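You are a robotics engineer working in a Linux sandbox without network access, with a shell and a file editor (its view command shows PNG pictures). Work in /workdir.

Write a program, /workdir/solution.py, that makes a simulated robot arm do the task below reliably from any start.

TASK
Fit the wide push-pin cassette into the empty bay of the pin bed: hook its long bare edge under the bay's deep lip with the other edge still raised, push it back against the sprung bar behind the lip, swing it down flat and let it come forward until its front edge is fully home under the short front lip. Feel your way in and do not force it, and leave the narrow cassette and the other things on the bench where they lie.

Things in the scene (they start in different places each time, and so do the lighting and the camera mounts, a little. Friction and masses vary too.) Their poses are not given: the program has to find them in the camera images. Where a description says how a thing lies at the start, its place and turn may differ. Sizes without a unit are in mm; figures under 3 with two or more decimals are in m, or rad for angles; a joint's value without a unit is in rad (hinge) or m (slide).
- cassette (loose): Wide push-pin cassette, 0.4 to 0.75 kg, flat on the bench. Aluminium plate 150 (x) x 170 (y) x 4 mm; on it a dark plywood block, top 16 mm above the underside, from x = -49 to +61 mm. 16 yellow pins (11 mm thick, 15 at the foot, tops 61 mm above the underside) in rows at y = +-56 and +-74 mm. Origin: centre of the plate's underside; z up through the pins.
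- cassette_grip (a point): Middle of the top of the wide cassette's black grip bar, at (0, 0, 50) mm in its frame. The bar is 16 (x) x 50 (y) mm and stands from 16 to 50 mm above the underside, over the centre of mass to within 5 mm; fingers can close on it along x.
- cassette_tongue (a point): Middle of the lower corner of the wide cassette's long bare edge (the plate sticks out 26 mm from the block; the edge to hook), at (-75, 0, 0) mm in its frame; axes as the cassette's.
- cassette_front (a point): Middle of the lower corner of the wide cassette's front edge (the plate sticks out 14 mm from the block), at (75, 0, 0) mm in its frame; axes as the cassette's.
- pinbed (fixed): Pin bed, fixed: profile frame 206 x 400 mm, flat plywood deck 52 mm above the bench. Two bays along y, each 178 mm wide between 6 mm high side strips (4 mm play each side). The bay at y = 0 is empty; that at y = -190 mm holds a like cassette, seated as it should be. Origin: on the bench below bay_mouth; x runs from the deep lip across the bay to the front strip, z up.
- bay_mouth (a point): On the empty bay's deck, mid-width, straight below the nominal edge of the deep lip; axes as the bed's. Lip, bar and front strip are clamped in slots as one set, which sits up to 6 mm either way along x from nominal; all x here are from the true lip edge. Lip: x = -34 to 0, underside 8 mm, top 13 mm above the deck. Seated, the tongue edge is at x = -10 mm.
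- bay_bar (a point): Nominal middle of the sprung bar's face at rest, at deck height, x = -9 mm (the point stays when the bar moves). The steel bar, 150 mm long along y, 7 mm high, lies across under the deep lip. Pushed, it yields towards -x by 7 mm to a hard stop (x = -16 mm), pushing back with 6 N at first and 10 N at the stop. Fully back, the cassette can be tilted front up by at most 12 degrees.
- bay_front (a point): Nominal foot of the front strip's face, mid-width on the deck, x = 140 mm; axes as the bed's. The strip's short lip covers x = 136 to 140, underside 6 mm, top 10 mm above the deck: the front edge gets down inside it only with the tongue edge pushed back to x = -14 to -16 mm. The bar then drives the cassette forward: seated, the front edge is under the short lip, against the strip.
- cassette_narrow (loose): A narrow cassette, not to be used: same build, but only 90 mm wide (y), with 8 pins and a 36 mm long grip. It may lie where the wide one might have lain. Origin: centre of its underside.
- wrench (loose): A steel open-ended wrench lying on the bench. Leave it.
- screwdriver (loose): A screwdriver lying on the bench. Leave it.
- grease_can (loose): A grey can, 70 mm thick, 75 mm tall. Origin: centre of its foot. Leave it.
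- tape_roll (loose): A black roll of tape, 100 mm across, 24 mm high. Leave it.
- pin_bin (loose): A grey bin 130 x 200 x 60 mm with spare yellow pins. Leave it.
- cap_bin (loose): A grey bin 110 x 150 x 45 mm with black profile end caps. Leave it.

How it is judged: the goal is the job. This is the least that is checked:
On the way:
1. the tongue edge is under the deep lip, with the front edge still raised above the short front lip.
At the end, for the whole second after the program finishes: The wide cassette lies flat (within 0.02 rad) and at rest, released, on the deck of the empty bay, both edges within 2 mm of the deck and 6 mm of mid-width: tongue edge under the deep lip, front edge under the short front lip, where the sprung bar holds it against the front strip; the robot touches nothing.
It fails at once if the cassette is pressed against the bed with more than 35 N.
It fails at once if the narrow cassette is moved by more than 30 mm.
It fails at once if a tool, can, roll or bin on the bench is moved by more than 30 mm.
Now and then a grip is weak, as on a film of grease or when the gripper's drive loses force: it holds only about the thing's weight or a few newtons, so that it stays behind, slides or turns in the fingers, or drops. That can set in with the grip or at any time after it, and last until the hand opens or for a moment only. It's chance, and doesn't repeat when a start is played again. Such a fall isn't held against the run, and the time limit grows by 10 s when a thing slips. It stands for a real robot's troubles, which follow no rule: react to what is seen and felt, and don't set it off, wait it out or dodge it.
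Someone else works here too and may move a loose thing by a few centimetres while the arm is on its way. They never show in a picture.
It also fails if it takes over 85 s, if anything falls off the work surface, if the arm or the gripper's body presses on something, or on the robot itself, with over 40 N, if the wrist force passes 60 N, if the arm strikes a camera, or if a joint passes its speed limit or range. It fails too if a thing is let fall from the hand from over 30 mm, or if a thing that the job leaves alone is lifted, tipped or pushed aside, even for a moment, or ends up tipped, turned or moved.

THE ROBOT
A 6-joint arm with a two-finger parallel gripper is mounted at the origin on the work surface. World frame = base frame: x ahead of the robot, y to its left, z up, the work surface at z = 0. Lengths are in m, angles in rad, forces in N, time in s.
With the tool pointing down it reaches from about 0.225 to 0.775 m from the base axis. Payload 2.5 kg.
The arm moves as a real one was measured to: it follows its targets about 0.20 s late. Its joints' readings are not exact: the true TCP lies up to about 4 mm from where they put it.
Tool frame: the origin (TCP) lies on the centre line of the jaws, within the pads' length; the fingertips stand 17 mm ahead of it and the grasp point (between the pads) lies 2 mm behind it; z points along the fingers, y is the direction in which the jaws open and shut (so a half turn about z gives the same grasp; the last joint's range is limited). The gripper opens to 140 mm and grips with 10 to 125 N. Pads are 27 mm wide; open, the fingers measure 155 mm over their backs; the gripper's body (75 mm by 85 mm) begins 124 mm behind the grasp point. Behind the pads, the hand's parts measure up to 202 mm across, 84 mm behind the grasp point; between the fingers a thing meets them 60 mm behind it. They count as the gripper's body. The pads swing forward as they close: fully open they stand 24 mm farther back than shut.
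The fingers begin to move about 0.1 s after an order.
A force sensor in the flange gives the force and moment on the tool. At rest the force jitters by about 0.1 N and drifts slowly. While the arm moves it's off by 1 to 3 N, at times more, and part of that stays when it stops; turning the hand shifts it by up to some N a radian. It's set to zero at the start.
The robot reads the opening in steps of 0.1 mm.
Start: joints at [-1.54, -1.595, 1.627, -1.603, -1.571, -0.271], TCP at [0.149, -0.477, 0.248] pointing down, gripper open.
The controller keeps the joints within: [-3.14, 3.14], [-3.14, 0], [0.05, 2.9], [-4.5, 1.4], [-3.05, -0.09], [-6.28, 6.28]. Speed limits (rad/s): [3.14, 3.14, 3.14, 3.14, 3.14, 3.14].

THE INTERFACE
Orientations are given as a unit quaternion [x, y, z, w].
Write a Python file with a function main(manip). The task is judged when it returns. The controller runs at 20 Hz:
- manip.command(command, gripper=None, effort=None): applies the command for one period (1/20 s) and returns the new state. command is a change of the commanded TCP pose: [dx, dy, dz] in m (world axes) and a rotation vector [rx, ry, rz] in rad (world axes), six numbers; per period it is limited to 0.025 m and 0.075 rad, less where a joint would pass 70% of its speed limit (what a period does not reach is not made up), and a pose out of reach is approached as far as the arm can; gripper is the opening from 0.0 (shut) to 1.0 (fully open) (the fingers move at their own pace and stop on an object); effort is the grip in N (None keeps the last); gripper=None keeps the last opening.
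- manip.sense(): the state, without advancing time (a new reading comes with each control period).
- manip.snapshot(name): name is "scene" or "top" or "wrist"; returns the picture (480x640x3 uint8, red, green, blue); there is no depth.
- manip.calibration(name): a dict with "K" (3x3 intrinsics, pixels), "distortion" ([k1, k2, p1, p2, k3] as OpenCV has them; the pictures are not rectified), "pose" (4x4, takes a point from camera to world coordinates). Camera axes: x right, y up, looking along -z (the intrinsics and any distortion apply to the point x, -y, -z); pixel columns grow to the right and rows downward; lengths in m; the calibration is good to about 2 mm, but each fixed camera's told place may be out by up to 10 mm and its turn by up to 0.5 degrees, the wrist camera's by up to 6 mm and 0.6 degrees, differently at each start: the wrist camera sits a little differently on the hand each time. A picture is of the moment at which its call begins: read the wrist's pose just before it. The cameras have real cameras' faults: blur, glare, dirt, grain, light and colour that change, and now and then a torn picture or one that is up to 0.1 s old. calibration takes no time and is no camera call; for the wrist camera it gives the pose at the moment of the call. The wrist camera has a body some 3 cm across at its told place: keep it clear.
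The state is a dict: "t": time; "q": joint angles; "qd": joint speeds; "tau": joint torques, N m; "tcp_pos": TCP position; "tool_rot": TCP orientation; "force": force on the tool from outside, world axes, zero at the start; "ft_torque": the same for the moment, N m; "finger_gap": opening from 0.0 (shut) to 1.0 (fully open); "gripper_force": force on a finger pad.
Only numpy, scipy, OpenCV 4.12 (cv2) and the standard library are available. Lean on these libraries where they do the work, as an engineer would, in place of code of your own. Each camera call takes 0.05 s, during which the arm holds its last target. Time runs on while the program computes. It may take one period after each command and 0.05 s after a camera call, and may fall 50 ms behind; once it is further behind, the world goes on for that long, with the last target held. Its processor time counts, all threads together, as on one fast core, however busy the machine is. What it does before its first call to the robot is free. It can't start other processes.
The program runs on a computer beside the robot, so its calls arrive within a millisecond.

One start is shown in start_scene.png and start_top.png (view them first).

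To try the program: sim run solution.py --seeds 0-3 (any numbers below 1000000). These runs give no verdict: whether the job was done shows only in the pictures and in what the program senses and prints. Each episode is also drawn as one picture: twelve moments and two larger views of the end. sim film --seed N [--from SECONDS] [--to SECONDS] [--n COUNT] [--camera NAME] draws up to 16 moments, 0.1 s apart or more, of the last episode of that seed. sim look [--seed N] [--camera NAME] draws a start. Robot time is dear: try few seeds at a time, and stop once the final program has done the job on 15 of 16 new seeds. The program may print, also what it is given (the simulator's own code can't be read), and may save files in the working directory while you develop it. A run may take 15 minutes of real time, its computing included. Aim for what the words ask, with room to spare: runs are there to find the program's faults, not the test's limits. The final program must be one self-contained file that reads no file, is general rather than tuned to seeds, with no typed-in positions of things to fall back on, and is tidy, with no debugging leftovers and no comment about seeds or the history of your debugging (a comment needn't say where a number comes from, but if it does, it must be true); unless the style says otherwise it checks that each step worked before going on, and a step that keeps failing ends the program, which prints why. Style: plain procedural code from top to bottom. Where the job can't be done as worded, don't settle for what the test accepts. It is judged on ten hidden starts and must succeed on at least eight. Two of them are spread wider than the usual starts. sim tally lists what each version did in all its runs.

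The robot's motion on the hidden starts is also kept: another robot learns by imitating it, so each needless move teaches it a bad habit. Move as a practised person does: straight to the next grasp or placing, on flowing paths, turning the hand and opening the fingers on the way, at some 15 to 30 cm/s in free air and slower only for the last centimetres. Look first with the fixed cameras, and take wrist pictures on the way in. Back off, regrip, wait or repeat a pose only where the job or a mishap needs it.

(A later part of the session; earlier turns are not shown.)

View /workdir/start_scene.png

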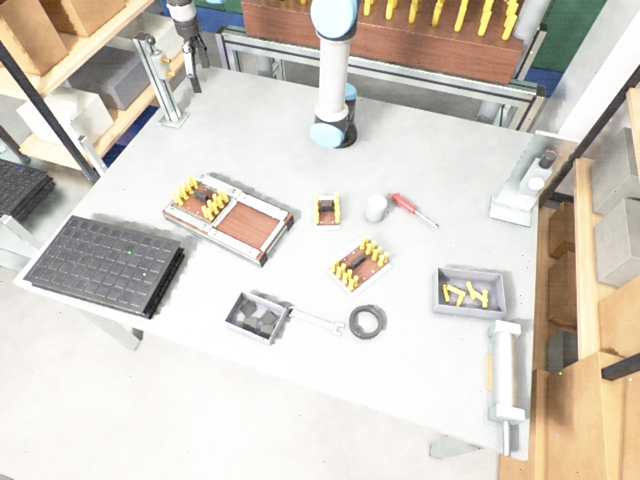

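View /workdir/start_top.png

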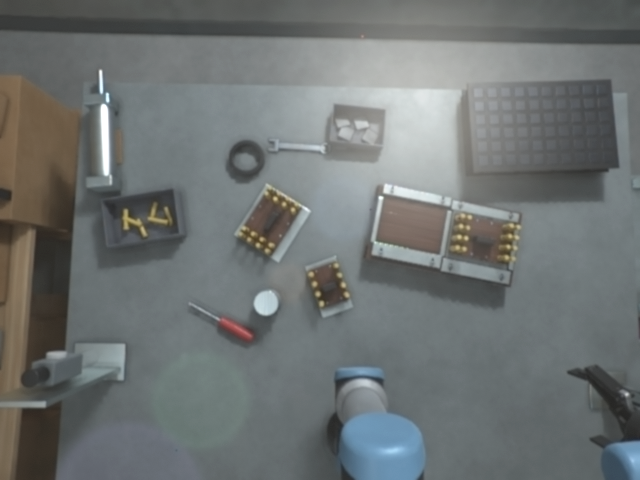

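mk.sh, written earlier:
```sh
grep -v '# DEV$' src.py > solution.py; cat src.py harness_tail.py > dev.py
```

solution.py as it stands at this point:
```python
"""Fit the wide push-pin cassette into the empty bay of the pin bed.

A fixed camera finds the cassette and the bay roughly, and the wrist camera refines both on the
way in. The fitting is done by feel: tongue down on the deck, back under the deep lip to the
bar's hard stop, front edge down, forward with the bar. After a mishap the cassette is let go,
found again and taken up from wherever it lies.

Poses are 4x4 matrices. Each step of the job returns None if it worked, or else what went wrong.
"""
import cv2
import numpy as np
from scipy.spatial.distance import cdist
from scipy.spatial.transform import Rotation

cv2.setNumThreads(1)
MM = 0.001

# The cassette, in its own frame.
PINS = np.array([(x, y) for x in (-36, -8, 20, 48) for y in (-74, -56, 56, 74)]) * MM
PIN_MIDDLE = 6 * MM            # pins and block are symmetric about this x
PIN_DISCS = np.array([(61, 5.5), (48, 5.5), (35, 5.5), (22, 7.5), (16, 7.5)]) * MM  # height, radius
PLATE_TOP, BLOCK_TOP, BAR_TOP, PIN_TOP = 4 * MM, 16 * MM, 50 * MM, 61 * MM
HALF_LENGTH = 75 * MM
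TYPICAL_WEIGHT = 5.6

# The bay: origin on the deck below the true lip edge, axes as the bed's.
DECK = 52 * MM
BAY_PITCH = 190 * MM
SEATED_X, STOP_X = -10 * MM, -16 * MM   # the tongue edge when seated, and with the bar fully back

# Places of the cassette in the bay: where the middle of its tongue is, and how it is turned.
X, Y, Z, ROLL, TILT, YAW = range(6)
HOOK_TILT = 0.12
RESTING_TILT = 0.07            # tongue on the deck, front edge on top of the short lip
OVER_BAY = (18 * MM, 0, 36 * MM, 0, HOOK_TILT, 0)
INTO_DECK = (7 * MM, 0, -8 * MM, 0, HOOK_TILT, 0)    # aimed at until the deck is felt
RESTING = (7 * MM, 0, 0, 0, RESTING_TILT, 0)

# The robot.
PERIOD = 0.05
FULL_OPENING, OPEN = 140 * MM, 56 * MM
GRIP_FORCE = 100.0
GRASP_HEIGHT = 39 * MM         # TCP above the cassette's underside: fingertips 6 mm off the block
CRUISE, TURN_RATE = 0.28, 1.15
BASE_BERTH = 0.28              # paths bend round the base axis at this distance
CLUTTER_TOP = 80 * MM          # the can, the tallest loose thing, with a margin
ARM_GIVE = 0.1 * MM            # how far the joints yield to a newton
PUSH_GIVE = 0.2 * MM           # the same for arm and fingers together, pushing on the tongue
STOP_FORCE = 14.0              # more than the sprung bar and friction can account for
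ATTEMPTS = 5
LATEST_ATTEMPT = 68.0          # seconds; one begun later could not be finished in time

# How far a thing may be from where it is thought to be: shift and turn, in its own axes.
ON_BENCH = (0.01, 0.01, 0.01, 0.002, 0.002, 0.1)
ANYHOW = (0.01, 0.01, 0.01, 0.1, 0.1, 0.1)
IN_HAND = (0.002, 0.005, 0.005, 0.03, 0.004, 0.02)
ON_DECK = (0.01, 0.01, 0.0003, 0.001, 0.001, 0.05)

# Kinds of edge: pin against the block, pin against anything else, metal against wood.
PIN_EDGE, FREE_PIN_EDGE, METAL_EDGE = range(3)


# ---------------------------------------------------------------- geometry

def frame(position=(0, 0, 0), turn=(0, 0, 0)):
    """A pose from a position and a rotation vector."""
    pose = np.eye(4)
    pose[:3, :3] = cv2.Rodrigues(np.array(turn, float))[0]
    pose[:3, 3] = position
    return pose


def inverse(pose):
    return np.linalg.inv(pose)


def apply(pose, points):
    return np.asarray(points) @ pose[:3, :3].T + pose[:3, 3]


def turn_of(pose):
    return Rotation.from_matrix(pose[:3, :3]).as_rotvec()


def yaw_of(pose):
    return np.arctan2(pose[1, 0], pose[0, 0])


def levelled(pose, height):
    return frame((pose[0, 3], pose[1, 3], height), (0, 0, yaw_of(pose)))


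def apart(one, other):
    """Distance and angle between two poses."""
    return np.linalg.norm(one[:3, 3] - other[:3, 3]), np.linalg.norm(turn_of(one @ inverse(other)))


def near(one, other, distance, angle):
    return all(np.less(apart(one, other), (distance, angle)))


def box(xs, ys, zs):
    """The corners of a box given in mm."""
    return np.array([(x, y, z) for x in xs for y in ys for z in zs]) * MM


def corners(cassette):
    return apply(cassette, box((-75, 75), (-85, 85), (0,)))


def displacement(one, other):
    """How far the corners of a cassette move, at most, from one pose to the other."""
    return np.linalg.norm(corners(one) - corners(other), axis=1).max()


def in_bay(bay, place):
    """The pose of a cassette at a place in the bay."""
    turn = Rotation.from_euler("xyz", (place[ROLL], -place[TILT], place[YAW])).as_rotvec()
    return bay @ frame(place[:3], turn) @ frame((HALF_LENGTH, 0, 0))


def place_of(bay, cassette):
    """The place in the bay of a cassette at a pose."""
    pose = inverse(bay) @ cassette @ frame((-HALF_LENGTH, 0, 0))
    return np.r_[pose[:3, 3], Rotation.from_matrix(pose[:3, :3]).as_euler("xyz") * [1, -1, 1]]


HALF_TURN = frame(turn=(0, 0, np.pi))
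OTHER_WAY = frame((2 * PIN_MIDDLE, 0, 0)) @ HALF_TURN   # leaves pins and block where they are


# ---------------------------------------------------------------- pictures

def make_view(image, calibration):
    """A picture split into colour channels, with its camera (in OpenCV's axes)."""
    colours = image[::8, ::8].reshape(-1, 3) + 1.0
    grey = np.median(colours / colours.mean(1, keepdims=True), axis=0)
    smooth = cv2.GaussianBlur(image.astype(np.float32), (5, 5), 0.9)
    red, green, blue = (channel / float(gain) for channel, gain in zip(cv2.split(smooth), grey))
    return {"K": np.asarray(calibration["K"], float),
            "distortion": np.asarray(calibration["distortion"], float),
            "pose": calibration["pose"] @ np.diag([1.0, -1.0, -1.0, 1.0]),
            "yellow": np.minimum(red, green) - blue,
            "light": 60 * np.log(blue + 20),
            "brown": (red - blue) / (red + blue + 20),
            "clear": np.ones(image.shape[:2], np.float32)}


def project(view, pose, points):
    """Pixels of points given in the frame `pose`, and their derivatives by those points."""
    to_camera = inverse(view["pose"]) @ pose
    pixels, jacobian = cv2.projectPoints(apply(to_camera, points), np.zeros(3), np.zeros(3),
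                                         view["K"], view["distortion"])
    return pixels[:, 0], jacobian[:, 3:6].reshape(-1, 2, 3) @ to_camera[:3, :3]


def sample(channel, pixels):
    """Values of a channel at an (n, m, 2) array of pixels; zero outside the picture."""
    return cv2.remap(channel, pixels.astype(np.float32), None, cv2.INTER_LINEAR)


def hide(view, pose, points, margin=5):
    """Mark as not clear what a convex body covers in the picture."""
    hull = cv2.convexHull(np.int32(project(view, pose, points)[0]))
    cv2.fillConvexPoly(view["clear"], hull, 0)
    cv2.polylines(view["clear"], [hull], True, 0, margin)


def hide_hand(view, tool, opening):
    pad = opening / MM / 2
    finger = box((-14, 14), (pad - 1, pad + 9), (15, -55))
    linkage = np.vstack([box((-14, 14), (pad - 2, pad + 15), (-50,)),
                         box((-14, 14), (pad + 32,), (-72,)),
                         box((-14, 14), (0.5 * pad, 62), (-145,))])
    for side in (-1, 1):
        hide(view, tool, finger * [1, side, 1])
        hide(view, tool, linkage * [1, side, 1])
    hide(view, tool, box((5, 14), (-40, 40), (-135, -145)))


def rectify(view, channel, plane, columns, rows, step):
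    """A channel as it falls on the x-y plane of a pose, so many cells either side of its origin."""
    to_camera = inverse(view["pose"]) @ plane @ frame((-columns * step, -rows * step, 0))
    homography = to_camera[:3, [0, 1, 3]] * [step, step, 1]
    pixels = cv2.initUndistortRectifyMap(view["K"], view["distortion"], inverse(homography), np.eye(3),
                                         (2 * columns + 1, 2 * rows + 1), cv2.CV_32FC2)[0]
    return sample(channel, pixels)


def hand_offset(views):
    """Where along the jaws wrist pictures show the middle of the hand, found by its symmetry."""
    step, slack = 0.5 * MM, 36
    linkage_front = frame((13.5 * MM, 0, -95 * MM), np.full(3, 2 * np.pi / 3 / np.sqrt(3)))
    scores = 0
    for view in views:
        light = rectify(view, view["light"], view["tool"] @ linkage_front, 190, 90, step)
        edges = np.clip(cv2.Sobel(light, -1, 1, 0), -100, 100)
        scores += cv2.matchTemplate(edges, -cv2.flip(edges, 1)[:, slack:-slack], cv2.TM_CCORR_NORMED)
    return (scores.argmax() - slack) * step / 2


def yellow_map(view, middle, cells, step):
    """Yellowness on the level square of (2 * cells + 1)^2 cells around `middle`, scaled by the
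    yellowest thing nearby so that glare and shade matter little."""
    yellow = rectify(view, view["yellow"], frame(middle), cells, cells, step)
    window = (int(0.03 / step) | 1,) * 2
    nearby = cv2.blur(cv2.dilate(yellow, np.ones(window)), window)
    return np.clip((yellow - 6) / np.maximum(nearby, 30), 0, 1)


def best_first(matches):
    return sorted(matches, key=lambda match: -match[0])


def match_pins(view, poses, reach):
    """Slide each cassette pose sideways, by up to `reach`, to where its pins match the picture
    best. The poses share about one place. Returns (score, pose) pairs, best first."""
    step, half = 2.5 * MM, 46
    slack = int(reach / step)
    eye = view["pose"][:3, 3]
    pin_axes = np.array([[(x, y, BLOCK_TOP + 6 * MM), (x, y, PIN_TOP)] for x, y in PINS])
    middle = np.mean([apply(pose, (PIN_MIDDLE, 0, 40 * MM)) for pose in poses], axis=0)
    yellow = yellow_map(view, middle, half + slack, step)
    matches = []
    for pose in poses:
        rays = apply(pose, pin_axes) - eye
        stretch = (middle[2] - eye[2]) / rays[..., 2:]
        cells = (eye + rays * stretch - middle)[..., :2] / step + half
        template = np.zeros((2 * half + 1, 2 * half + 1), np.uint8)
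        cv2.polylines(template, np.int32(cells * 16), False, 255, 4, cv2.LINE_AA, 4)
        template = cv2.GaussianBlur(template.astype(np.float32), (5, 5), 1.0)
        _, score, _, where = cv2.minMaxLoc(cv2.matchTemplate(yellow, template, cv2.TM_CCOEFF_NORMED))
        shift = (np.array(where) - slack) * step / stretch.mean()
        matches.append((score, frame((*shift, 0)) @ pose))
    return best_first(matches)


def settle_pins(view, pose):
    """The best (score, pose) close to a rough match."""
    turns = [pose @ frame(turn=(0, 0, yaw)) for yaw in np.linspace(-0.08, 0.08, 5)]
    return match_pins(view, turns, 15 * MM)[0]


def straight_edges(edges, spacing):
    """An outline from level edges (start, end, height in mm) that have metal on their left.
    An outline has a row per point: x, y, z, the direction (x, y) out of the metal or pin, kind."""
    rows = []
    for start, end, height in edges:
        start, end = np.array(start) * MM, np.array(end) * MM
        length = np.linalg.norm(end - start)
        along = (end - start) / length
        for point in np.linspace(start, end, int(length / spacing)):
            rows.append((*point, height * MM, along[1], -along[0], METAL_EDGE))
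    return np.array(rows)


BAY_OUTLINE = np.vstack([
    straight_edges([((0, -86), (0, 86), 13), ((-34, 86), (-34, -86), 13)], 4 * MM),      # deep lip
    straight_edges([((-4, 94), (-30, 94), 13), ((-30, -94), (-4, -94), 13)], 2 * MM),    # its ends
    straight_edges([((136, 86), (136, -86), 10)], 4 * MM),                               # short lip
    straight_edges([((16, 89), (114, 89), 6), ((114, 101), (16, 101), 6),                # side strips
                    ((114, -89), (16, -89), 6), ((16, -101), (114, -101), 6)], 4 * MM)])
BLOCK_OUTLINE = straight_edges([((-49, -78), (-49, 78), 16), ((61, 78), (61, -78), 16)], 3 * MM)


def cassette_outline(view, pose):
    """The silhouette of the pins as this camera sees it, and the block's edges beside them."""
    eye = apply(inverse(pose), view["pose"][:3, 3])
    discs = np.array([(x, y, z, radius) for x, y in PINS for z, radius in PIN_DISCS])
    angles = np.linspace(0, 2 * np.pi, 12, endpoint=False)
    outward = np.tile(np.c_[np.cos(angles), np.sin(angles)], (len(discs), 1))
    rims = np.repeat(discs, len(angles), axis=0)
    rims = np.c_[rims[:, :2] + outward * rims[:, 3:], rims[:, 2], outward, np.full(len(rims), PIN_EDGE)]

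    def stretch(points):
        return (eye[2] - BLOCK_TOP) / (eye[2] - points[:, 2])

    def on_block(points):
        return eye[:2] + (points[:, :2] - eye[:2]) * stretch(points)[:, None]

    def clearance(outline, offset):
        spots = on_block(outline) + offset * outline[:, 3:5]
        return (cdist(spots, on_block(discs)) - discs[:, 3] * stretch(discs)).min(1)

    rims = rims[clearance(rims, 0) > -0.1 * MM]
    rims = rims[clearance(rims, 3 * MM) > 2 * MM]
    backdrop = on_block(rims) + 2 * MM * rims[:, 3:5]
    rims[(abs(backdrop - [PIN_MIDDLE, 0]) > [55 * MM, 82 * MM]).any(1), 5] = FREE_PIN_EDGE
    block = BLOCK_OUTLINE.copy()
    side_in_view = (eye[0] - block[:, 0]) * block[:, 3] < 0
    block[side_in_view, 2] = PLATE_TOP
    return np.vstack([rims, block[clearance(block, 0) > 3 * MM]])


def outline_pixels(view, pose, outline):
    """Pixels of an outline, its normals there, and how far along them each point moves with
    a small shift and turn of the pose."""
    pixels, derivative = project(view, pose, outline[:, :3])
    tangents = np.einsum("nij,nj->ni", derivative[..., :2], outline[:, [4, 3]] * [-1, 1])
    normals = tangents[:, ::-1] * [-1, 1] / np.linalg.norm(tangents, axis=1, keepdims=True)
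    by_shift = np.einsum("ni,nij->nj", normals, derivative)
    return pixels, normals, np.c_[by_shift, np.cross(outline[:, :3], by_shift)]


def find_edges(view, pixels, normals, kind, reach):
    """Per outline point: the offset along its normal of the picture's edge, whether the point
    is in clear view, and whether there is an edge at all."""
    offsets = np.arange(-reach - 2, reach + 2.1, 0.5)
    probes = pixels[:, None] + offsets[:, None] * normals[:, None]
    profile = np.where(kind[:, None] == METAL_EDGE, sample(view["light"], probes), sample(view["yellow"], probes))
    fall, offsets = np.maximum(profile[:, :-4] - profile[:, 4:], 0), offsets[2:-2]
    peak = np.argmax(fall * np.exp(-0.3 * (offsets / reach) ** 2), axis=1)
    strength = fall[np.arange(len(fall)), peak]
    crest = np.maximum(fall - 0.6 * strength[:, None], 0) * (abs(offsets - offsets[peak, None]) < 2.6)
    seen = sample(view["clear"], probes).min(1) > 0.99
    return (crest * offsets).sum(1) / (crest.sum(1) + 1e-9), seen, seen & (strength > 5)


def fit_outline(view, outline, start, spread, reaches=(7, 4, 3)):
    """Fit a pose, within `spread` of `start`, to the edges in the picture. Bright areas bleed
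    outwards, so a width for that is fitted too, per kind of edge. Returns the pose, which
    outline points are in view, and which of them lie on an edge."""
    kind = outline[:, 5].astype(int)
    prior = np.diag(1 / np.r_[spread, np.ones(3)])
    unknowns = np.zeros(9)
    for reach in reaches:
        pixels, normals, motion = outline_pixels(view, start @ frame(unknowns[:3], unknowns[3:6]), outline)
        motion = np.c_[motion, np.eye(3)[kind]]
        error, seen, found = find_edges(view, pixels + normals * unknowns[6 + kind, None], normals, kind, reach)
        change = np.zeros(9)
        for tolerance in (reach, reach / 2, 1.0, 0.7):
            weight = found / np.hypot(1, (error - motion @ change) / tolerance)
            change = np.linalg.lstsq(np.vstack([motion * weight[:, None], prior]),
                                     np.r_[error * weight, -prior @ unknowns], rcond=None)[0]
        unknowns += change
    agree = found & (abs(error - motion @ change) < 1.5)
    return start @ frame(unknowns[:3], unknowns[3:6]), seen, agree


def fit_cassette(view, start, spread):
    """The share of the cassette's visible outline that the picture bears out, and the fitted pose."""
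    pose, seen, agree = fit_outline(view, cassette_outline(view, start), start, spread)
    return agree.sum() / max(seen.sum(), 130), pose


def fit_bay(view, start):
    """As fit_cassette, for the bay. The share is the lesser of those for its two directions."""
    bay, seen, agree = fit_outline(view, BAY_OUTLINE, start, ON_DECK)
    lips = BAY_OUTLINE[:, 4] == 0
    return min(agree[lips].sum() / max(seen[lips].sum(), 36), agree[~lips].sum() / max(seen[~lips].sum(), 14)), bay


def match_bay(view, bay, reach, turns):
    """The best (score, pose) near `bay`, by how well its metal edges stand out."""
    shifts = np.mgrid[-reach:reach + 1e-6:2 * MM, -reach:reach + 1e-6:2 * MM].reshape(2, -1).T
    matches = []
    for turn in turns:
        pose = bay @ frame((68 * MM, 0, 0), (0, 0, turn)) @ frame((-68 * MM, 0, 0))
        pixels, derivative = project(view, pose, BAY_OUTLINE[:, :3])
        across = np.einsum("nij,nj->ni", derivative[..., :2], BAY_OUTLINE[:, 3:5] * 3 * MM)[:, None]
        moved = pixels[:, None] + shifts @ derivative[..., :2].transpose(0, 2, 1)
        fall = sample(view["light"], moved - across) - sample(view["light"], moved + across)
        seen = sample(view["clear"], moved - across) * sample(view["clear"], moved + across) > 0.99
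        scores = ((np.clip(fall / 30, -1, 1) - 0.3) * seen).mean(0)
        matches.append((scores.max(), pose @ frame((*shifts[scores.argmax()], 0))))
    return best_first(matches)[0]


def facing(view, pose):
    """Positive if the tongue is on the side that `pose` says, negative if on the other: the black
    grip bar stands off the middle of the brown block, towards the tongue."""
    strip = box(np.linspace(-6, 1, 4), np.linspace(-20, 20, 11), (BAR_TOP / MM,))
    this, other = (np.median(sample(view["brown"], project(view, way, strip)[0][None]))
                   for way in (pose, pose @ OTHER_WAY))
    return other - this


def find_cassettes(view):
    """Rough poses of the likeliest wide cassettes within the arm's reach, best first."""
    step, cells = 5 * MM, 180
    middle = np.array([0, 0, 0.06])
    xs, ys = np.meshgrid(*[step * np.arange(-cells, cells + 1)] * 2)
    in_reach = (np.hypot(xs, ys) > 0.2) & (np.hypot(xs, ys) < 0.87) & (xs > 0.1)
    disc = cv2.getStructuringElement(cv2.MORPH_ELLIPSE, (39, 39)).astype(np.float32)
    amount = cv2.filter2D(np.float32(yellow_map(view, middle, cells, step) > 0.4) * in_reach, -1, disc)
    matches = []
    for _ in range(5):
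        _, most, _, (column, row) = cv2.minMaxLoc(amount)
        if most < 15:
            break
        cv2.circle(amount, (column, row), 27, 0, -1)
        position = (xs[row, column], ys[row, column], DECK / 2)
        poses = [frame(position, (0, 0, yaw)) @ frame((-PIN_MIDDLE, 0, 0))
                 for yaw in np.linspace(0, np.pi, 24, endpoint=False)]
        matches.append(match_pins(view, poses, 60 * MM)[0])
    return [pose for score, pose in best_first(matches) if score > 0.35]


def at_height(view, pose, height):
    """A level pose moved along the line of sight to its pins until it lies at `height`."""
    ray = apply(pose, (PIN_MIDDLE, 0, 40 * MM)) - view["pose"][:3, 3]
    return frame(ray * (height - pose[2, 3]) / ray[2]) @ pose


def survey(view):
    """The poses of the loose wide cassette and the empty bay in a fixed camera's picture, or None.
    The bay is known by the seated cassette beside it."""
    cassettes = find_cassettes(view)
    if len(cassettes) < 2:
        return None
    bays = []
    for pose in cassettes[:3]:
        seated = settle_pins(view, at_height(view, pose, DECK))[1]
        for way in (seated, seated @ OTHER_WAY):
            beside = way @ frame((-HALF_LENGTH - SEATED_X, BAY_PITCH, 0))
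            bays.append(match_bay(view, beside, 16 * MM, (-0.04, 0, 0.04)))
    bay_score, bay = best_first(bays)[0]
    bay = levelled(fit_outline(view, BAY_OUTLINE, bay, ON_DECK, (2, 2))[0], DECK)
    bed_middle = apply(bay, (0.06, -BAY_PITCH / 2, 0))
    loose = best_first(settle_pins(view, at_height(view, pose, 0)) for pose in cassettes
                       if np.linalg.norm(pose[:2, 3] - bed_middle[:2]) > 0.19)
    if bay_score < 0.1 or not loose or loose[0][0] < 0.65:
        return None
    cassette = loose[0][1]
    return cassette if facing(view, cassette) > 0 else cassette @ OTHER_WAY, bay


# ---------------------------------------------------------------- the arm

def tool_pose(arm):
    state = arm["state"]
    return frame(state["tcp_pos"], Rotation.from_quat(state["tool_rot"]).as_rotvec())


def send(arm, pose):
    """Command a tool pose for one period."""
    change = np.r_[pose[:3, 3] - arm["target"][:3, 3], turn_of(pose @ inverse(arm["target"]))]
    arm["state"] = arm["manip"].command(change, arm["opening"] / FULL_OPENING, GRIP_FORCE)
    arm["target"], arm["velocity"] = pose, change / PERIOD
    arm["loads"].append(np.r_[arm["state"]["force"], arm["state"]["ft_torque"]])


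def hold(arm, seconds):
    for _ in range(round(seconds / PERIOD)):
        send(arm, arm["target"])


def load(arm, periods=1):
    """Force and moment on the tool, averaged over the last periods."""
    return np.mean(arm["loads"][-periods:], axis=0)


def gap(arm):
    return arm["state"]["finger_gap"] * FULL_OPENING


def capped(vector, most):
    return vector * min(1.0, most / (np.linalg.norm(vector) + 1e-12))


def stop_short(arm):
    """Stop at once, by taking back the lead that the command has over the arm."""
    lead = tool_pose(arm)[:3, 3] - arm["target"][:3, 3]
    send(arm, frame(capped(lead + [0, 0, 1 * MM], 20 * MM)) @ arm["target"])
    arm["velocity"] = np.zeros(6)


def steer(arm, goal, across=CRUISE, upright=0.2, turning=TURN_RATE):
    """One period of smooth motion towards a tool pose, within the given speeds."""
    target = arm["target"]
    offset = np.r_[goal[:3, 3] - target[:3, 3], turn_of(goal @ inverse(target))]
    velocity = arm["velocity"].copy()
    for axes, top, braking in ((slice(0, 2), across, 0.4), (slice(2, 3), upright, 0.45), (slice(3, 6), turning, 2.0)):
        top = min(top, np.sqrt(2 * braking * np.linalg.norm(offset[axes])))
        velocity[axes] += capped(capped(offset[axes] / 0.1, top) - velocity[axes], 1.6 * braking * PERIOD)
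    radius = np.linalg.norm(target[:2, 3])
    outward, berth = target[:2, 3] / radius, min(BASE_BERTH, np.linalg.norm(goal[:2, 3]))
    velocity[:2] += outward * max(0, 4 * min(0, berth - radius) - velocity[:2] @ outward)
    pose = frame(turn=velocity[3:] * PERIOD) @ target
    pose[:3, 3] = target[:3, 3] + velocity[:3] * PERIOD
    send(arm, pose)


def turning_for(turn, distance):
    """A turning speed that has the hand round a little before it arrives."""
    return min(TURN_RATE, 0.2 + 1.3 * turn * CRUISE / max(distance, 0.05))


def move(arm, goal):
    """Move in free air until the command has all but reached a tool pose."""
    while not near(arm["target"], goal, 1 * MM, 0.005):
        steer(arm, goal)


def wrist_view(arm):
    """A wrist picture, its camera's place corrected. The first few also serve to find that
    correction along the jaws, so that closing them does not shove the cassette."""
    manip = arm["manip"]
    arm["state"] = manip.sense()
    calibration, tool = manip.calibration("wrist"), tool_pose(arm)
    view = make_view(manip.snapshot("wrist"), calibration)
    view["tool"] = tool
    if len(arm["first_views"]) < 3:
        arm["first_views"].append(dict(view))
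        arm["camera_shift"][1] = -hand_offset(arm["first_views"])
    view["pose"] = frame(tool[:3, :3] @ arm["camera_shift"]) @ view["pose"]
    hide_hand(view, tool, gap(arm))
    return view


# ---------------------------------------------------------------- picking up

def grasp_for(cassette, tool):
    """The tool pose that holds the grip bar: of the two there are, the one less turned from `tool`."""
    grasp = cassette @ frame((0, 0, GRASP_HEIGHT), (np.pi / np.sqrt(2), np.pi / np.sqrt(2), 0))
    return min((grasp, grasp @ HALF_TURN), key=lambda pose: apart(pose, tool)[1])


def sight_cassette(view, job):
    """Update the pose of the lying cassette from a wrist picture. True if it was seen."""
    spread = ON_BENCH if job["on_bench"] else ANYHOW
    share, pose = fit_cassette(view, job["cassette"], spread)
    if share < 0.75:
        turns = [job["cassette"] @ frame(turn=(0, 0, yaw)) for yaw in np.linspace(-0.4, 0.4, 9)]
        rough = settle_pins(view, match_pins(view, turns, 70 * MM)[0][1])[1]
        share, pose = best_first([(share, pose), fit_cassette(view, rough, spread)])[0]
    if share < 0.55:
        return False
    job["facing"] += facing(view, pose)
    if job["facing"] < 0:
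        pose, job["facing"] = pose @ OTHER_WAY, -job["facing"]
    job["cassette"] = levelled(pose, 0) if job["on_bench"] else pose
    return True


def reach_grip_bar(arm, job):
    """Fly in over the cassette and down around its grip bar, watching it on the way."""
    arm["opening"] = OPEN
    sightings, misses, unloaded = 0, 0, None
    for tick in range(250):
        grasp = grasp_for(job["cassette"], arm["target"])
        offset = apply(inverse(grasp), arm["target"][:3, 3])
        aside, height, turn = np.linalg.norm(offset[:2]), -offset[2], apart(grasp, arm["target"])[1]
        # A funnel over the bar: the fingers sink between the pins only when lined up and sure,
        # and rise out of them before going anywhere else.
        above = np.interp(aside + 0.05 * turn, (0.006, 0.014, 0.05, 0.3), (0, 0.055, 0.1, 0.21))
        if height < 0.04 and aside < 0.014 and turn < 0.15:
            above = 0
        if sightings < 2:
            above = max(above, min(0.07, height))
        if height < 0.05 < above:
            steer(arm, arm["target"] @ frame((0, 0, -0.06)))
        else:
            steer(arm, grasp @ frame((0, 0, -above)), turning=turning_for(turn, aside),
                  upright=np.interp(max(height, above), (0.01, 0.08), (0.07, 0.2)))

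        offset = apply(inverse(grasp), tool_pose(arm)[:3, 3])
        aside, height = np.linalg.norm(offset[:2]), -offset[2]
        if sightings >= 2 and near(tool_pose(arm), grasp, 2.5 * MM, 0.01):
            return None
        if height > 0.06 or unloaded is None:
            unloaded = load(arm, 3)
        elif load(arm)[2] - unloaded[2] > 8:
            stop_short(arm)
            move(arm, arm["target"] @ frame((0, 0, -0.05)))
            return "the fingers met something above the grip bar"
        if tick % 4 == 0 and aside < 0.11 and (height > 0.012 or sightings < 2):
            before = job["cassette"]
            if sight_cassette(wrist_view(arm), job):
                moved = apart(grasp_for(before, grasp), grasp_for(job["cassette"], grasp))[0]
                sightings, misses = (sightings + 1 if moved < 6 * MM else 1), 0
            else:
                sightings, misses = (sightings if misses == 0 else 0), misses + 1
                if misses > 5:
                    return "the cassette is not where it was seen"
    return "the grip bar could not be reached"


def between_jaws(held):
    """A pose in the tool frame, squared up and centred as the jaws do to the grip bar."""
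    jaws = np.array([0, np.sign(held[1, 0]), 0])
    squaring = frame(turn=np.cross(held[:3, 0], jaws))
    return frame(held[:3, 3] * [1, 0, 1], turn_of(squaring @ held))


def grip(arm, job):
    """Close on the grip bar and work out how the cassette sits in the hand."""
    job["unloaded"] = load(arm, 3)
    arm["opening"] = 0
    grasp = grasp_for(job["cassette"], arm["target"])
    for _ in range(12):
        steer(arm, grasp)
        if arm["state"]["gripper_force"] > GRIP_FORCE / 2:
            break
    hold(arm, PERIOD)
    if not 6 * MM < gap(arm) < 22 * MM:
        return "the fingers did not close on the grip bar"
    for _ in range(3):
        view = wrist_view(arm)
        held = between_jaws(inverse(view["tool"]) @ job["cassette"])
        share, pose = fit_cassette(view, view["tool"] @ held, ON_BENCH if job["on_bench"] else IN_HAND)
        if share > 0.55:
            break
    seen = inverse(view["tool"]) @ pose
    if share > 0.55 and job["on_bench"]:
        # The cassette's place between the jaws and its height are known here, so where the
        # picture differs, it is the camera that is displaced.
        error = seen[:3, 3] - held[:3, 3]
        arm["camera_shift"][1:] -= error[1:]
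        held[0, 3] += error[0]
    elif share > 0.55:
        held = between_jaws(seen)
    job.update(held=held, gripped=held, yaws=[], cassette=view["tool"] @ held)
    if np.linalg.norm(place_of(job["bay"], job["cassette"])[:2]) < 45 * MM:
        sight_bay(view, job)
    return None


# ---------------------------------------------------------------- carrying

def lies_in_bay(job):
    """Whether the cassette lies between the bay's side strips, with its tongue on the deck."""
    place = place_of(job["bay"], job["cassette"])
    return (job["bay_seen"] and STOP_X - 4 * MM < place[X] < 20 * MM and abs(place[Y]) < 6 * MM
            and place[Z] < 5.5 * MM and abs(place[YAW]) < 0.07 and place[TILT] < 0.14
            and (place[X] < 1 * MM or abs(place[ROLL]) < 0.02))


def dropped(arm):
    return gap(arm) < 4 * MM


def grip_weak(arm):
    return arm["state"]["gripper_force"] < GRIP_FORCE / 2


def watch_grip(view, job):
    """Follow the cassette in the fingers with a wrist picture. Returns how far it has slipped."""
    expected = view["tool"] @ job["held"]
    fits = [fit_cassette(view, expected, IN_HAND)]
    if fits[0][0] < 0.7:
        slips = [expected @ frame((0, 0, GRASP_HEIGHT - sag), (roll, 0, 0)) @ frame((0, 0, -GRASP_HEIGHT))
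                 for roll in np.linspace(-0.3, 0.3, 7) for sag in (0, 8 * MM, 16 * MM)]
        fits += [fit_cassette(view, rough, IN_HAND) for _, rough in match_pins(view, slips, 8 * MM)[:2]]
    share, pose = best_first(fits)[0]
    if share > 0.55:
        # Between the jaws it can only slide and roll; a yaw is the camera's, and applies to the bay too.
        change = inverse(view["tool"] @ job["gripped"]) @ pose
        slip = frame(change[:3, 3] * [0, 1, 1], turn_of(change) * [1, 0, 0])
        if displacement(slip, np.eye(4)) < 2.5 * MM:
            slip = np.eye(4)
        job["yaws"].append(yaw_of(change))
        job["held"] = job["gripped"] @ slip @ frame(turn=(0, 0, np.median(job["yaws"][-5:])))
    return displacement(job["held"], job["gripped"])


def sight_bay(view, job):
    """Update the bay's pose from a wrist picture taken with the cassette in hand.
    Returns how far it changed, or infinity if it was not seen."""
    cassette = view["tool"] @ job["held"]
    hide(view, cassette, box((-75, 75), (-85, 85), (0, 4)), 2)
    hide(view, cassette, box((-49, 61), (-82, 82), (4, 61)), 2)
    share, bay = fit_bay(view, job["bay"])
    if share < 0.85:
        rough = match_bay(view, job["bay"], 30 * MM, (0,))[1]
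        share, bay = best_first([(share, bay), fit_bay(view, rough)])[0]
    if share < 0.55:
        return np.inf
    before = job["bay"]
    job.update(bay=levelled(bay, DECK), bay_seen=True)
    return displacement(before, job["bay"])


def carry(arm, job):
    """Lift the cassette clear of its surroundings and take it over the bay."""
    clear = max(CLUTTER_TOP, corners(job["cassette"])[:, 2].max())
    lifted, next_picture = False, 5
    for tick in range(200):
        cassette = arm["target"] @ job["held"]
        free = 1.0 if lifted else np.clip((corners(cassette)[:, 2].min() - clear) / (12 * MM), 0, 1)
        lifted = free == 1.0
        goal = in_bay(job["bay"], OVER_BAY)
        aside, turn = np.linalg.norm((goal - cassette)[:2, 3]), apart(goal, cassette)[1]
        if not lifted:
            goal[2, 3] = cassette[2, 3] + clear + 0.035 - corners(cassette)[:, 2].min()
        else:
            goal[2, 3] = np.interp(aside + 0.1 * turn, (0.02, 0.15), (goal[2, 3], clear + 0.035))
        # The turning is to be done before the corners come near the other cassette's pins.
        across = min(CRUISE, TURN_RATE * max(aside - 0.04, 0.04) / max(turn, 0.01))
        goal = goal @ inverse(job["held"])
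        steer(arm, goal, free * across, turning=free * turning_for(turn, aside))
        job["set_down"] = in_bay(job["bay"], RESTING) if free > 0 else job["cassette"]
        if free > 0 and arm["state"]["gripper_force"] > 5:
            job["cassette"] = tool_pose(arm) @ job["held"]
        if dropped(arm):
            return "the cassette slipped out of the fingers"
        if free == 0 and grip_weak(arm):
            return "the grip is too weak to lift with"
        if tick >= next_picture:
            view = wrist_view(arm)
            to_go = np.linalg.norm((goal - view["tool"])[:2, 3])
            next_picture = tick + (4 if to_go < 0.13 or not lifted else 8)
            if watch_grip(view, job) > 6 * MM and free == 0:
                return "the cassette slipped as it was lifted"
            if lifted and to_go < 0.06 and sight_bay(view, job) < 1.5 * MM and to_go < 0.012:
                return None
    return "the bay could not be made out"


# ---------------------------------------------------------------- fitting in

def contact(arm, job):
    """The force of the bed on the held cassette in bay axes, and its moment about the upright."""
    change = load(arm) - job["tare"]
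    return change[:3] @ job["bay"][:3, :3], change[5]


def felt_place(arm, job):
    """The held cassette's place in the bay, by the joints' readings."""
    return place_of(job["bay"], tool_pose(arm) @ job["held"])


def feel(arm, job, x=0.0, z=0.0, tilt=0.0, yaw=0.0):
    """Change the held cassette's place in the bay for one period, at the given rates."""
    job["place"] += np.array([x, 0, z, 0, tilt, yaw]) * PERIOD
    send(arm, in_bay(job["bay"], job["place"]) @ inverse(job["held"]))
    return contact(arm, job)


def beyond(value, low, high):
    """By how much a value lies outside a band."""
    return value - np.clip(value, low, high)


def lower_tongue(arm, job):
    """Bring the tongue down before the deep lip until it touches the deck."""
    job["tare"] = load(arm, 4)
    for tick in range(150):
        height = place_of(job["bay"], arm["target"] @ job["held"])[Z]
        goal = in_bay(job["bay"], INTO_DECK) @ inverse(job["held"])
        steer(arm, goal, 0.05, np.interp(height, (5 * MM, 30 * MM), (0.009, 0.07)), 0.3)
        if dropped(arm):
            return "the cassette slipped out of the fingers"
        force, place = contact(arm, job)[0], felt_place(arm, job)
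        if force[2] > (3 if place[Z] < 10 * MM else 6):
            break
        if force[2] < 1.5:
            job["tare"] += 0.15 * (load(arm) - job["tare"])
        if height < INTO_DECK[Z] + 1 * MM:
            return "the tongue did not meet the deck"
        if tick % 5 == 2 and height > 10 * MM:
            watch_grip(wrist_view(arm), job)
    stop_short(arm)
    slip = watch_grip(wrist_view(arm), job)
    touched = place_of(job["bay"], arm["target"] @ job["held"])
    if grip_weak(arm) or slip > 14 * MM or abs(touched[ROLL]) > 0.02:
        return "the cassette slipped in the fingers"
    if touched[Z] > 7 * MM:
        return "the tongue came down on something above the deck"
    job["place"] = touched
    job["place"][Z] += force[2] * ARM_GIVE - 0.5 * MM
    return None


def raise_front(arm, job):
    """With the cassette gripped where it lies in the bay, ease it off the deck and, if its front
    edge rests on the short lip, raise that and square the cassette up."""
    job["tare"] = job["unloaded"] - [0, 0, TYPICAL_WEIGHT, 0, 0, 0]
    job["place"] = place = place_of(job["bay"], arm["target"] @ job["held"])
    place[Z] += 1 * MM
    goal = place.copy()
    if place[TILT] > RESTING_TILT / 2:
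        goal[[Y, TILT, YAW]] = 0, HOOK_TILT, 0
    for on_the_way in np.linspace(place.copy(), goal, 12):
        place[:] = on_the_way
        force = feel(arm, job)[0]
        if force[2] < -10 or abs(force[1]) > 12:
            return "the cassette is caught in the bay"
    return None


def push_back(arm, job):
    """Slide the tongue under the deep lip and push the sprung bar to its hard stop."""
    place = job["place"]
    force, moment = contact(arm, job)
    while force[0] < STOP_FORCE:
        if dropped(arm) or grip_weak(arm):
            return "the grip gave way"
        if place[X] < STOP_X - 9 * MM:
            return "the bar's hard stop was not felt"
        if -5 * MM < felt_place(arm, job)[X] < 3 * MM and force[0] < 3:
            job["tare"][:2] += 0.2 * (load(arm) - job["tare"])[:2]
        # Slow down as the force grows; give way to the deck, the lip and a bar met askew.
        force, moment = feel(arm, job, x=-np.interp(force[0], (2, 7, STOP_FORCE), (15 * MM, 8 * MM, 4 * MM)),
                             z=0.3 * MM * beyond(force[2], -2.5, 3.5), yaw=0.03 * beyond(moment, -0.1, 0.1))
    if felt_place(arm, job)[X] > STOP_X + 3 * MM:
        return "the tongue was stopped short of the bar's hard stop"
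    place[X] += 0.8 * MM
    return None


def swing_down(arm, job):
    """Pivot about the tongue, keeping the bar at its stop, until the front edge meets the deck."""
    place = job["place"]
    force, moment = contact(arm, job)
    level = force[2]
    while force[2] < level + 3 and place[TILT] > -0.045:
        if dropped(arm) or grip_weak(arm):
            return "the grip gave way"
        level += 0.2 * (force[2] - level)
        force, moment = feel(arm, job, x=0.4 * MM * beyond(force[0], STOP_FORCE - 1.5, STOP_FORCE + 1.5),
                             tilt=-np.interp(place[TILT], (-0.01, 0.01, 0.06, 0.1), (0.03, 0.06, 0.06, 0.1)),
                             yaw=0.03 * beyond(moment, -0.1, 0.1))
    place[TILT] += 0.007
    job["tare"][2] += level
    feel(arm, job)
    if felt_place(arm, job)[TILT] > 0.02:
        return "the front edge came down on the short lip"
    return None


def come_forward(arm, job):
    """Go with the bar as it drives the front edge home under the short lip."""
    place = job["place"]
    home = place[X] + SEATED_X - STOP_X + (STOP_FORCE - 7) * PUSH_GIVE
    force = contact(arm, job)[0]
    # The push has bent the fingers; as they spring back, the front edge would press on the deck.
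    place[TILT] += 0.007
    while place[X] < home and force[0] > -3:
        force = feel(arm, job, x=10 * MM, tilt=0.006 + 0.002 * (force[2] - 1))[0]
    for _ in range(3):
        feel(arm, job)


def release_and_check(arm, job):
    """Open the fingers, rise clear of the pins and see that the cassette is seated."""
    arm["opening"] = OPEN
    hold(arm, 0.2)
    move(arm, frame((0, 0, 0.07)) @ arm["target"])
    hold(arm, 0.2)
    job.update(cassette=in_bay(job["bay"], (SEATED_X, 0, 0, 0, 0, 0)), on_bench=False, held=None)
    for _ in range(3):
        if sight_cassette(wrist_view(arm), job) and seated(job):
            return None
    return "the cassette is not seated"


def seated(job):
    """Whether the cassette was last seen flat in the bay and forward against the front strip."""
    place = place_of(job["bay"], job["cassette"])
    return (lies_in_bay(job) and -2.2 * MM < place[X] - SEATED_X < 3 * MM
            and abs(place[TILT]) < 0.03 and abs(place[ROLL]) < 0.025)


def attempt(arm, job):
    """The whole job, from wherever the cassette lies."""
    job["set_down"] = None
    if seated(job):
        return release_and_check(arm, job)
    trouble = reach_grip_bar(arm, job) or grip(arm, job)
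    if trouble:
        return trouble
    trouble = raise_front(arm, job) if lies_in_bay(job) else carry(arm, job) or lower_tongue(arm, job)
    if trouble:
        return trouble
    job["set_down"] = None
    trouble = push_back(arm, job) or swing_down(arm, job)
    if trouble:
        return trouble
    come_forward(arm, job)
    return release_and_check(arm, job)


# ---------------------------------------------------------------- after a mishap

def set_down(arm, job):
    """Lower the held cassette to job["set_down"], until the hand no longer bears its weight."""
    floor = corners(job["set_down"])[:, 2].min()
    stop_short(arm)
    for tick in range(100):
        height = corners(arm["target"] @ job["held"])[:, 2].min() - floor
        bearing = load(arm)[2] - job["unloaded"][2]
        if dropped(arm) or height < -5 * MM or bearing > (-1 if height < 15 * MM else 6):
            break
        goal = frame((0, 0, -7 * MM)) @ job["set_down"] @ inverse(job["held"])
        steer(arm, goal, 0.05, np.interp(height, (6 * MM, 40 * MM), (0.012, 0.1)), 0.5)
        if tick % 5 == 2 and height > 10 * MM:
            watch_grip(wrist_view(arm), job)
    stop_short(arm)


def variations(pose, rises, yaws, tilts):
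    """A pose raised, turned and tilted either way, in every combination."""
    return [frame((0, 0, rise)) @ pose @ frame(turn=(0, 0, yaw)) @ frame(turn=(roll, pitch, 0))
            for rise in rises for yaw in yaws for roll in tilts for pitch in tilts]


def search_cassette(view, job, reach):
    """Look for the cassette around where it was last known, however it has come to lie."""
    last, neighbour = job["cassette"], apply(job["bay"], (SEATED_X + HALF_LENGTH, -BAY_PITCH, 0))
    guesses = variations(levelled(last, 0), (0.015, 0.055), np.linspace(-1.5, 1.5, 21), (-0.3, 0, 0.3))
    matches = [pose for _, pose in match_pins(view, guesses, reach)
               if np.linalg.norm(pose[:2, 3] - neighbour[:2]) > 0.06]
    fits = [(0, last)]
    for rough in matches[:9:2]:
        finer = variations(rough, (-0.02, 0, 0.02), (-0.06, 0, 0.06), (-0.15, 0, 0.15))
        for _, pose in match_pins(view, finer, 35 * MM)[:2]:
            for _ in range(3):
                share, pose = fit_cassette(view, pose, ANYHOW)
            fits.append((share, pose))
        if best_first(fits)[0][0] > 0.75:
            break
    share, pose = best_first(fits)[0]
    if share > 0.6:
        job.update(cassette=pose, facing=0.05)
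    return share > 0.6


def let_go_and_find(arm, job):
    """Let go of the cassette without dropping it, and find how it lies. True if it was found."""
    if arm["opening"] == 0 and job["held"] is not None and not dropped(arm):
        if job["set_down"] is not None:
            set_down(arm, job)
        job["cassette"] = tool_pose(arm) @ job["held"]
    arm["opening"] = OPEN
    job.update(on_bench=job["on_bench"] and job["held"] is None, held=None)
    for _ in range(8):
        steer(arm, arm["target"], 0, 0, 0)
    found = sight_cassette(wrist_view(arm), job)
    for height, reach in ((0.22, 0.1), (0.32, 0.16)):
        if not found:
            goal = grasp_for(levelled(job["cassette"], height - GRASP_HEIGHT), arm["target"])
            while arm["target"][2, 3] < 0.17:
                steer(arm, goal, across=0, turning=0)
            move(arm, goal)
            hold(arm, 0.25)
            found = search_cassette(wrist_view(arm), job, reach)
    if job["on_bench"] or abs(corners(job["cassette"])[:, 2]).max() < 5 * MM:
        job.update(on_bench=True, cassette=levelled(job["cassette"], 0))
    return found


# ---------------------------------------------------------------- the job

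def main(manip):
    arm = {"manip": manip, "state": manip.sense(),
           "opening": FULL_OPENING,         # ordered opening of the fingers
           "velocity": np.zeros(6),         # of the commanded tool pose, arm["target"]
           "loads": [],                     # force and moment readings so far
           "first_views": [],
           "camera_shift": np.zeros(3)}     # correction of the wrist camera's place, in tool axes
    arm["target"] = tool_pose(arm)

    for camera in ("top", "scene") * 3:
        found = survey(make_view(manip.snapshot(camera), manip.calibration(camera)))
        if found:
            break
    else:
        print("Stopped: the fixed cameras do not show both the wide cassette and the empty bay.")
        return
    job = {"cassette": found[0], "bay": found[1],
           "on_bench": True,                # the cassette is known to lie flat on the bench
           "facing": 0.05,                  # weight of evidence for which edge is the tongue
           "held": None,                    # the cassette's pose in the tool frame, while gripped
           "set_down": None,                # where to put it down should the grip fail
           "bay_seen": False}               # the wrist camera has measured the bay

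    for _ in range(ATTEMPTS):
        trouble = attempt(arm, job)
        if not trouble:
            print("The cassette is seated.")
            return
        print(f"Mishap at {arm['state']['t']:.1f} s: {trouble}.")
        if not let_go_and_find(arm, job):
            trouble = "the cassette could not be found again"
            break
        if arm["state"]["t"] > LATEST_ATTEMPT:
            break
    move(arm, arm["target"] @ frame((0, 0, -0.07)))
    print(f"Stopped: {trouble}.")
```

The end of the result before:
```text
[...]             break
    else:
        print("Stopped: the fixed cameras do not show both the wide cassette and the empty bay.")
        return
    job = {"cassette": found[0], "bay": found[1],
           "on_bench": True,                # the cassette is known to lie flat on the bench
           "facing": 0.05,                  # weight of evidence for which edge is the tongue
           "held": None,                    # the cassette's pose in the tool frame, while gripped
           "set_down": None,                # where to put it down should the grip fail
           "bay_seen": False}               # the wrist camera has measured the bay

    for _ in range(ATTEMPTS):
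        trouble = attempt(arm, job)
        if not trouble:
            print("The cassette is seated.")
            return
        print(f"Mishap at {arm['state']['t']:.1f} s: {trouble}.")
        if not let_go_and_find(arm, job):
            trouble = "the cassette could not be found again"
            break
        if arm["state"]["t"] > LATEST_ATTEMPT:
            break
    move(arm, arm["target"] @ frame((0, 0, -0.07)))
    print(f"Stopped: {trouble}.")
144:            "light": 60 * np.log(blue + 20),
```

```bash
cd /workdir; python3 - <<'E'
s=open('src.py').read()
def rep(a,b):
    global s
    assert s.count(a)==1,(s.count(a),a); s=s.replace(a,b)
rep('np.linspace(-0.3, 0.3, 7) for sag in (0, 8 * MM, 16 * MM)]','np.linspace(-0.4, 0.4, 9) for sag in (0, 11 * MM, 22 * MM)]')
rep('''    if share > 0.55:
        # Between''','''    job["followed"] = share > 0.55
    if job["followed"]:
        # Between''')
rep('''        steer(arm, goal, 0.05, np.interp(height, (5 * MM, 30 * MM), (0.009, 0.07)), 0.3)
''','''        fastest = 0.07 if job["followed"] else 0.015
        steer(arm, goal, 0.05, np.interp(height, (5 * MM, 30 * MM), (0.009, fastest)), 0.3)
''')
rep('''        if force[2] < 1.5:
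''','''        if force[2] < (1.5 if place[Z] < 10 * MM else 3):
''')
rep('''    radius = np.linalg.norm(target[:2, 3])
''','''    # Close in on the berth round the base ever more slowly, and so slide along it.
    radius = np.linalg.norm(target[:2, 3])
''')
open('src.py','w').write(s)
E
sh mk.sh; sim run solution.py --seeds 100-107
```

```text
seed 100: ran (19.04 s, 0.19 s of it while the program computed)
  peaks (forces smoothed over 0.04 s; joint_speed as a share of its limit): {'wrist_N': 17.17, 'joint_speed': 0.38}
  printed:
    The cassette is seated.
seed 101: ran (19.08 s, 0.13 s of it while the program computed)
  peaks (forces smoothed over 0.04 s; joint_speed as a share of its limit): {'wrist_N': 15.89, 'joint_speed': 0.4}
  printed:
    The cassette is seated.
seed 102: ran (18.66 s, 0.26 s of it while the program computed)
  peaks (forces smoothed over 0.04 s; joint_speed as a share of its limit): {'wrist_N': 17.16, 'joint_speed': 0.24}; upsets: ['cassette was moved 26 mm at 3.1 s']
  printed:
    The cassette is seated.
seed 103: ran (20.37 s, 0.22 s of it while the program computed)
  peaks (forces smoothed over 0.04 s; joint_speed as a share of its limit): {'wrist_N': 16.88, 'joint_speed': 0.48}; upsets: ['cassette was moved 18 mm at 3.1 s']
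  printed:
    The cassette is seated.
seed 104: ran (17.07 s, 0.17 s of it while the program computed)
  peaks (forces smoothed over 0.04 s; joint_speed as a share of its limit): {'wrist_N': 16.89, 'joint_speed': 0.24}
  printed:
    The cassette is seated.
seed 105: ran (19.48 s, 0.18 s of it while the program computed)
  peaks (forces smoothed over 0.04 s; joint_speed as a share of its limit): {'wrist_N': 16.81, 'joint_speed': 0.42}; upsets: ['cassette was moved 29 mm at 2.6 s']
  printed:
    The cassette is seated.
seed 106: ran (18.89 s, 0.19 s of it while the program computed)
  peaks (forces smoothed over 0.04 s; joint_speed as a share of its limit): {'wrist_N': 16.91, 'joint_speed': 0.41}
  printed:
    The cassette is seated.
seed 107: ran (18.5 s, 0.2 s of it while the program computed)
  peaks (forces smoothed over 0.04 s; joint_speed as a share of its limit): {'wrist_N': 16.75, 'joint_speed': 0.31}
  printed:
    The cassette is seated.
seed 100 drawn, picture: /workdir/pics/film_30_100.png
seed 101 drawn, picture: /workdir/pics/film_30_101.png
seed 102 drawn, picture: /workdir/pics/film_30_102.png
seed 103 drawn, picture: /workdir/pics/film_30_103.png
seed 104 drawn, picture: /workdir/pics/film_30_104.png
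seed 105 drawn, picture: /workdir/pics/film_30_105.png
seed 106 drawn, picture: /workdir/pics/film_30_106.png
seed 107 drawn, picture: /workdir/pics/film_30_107.png
8 run
```

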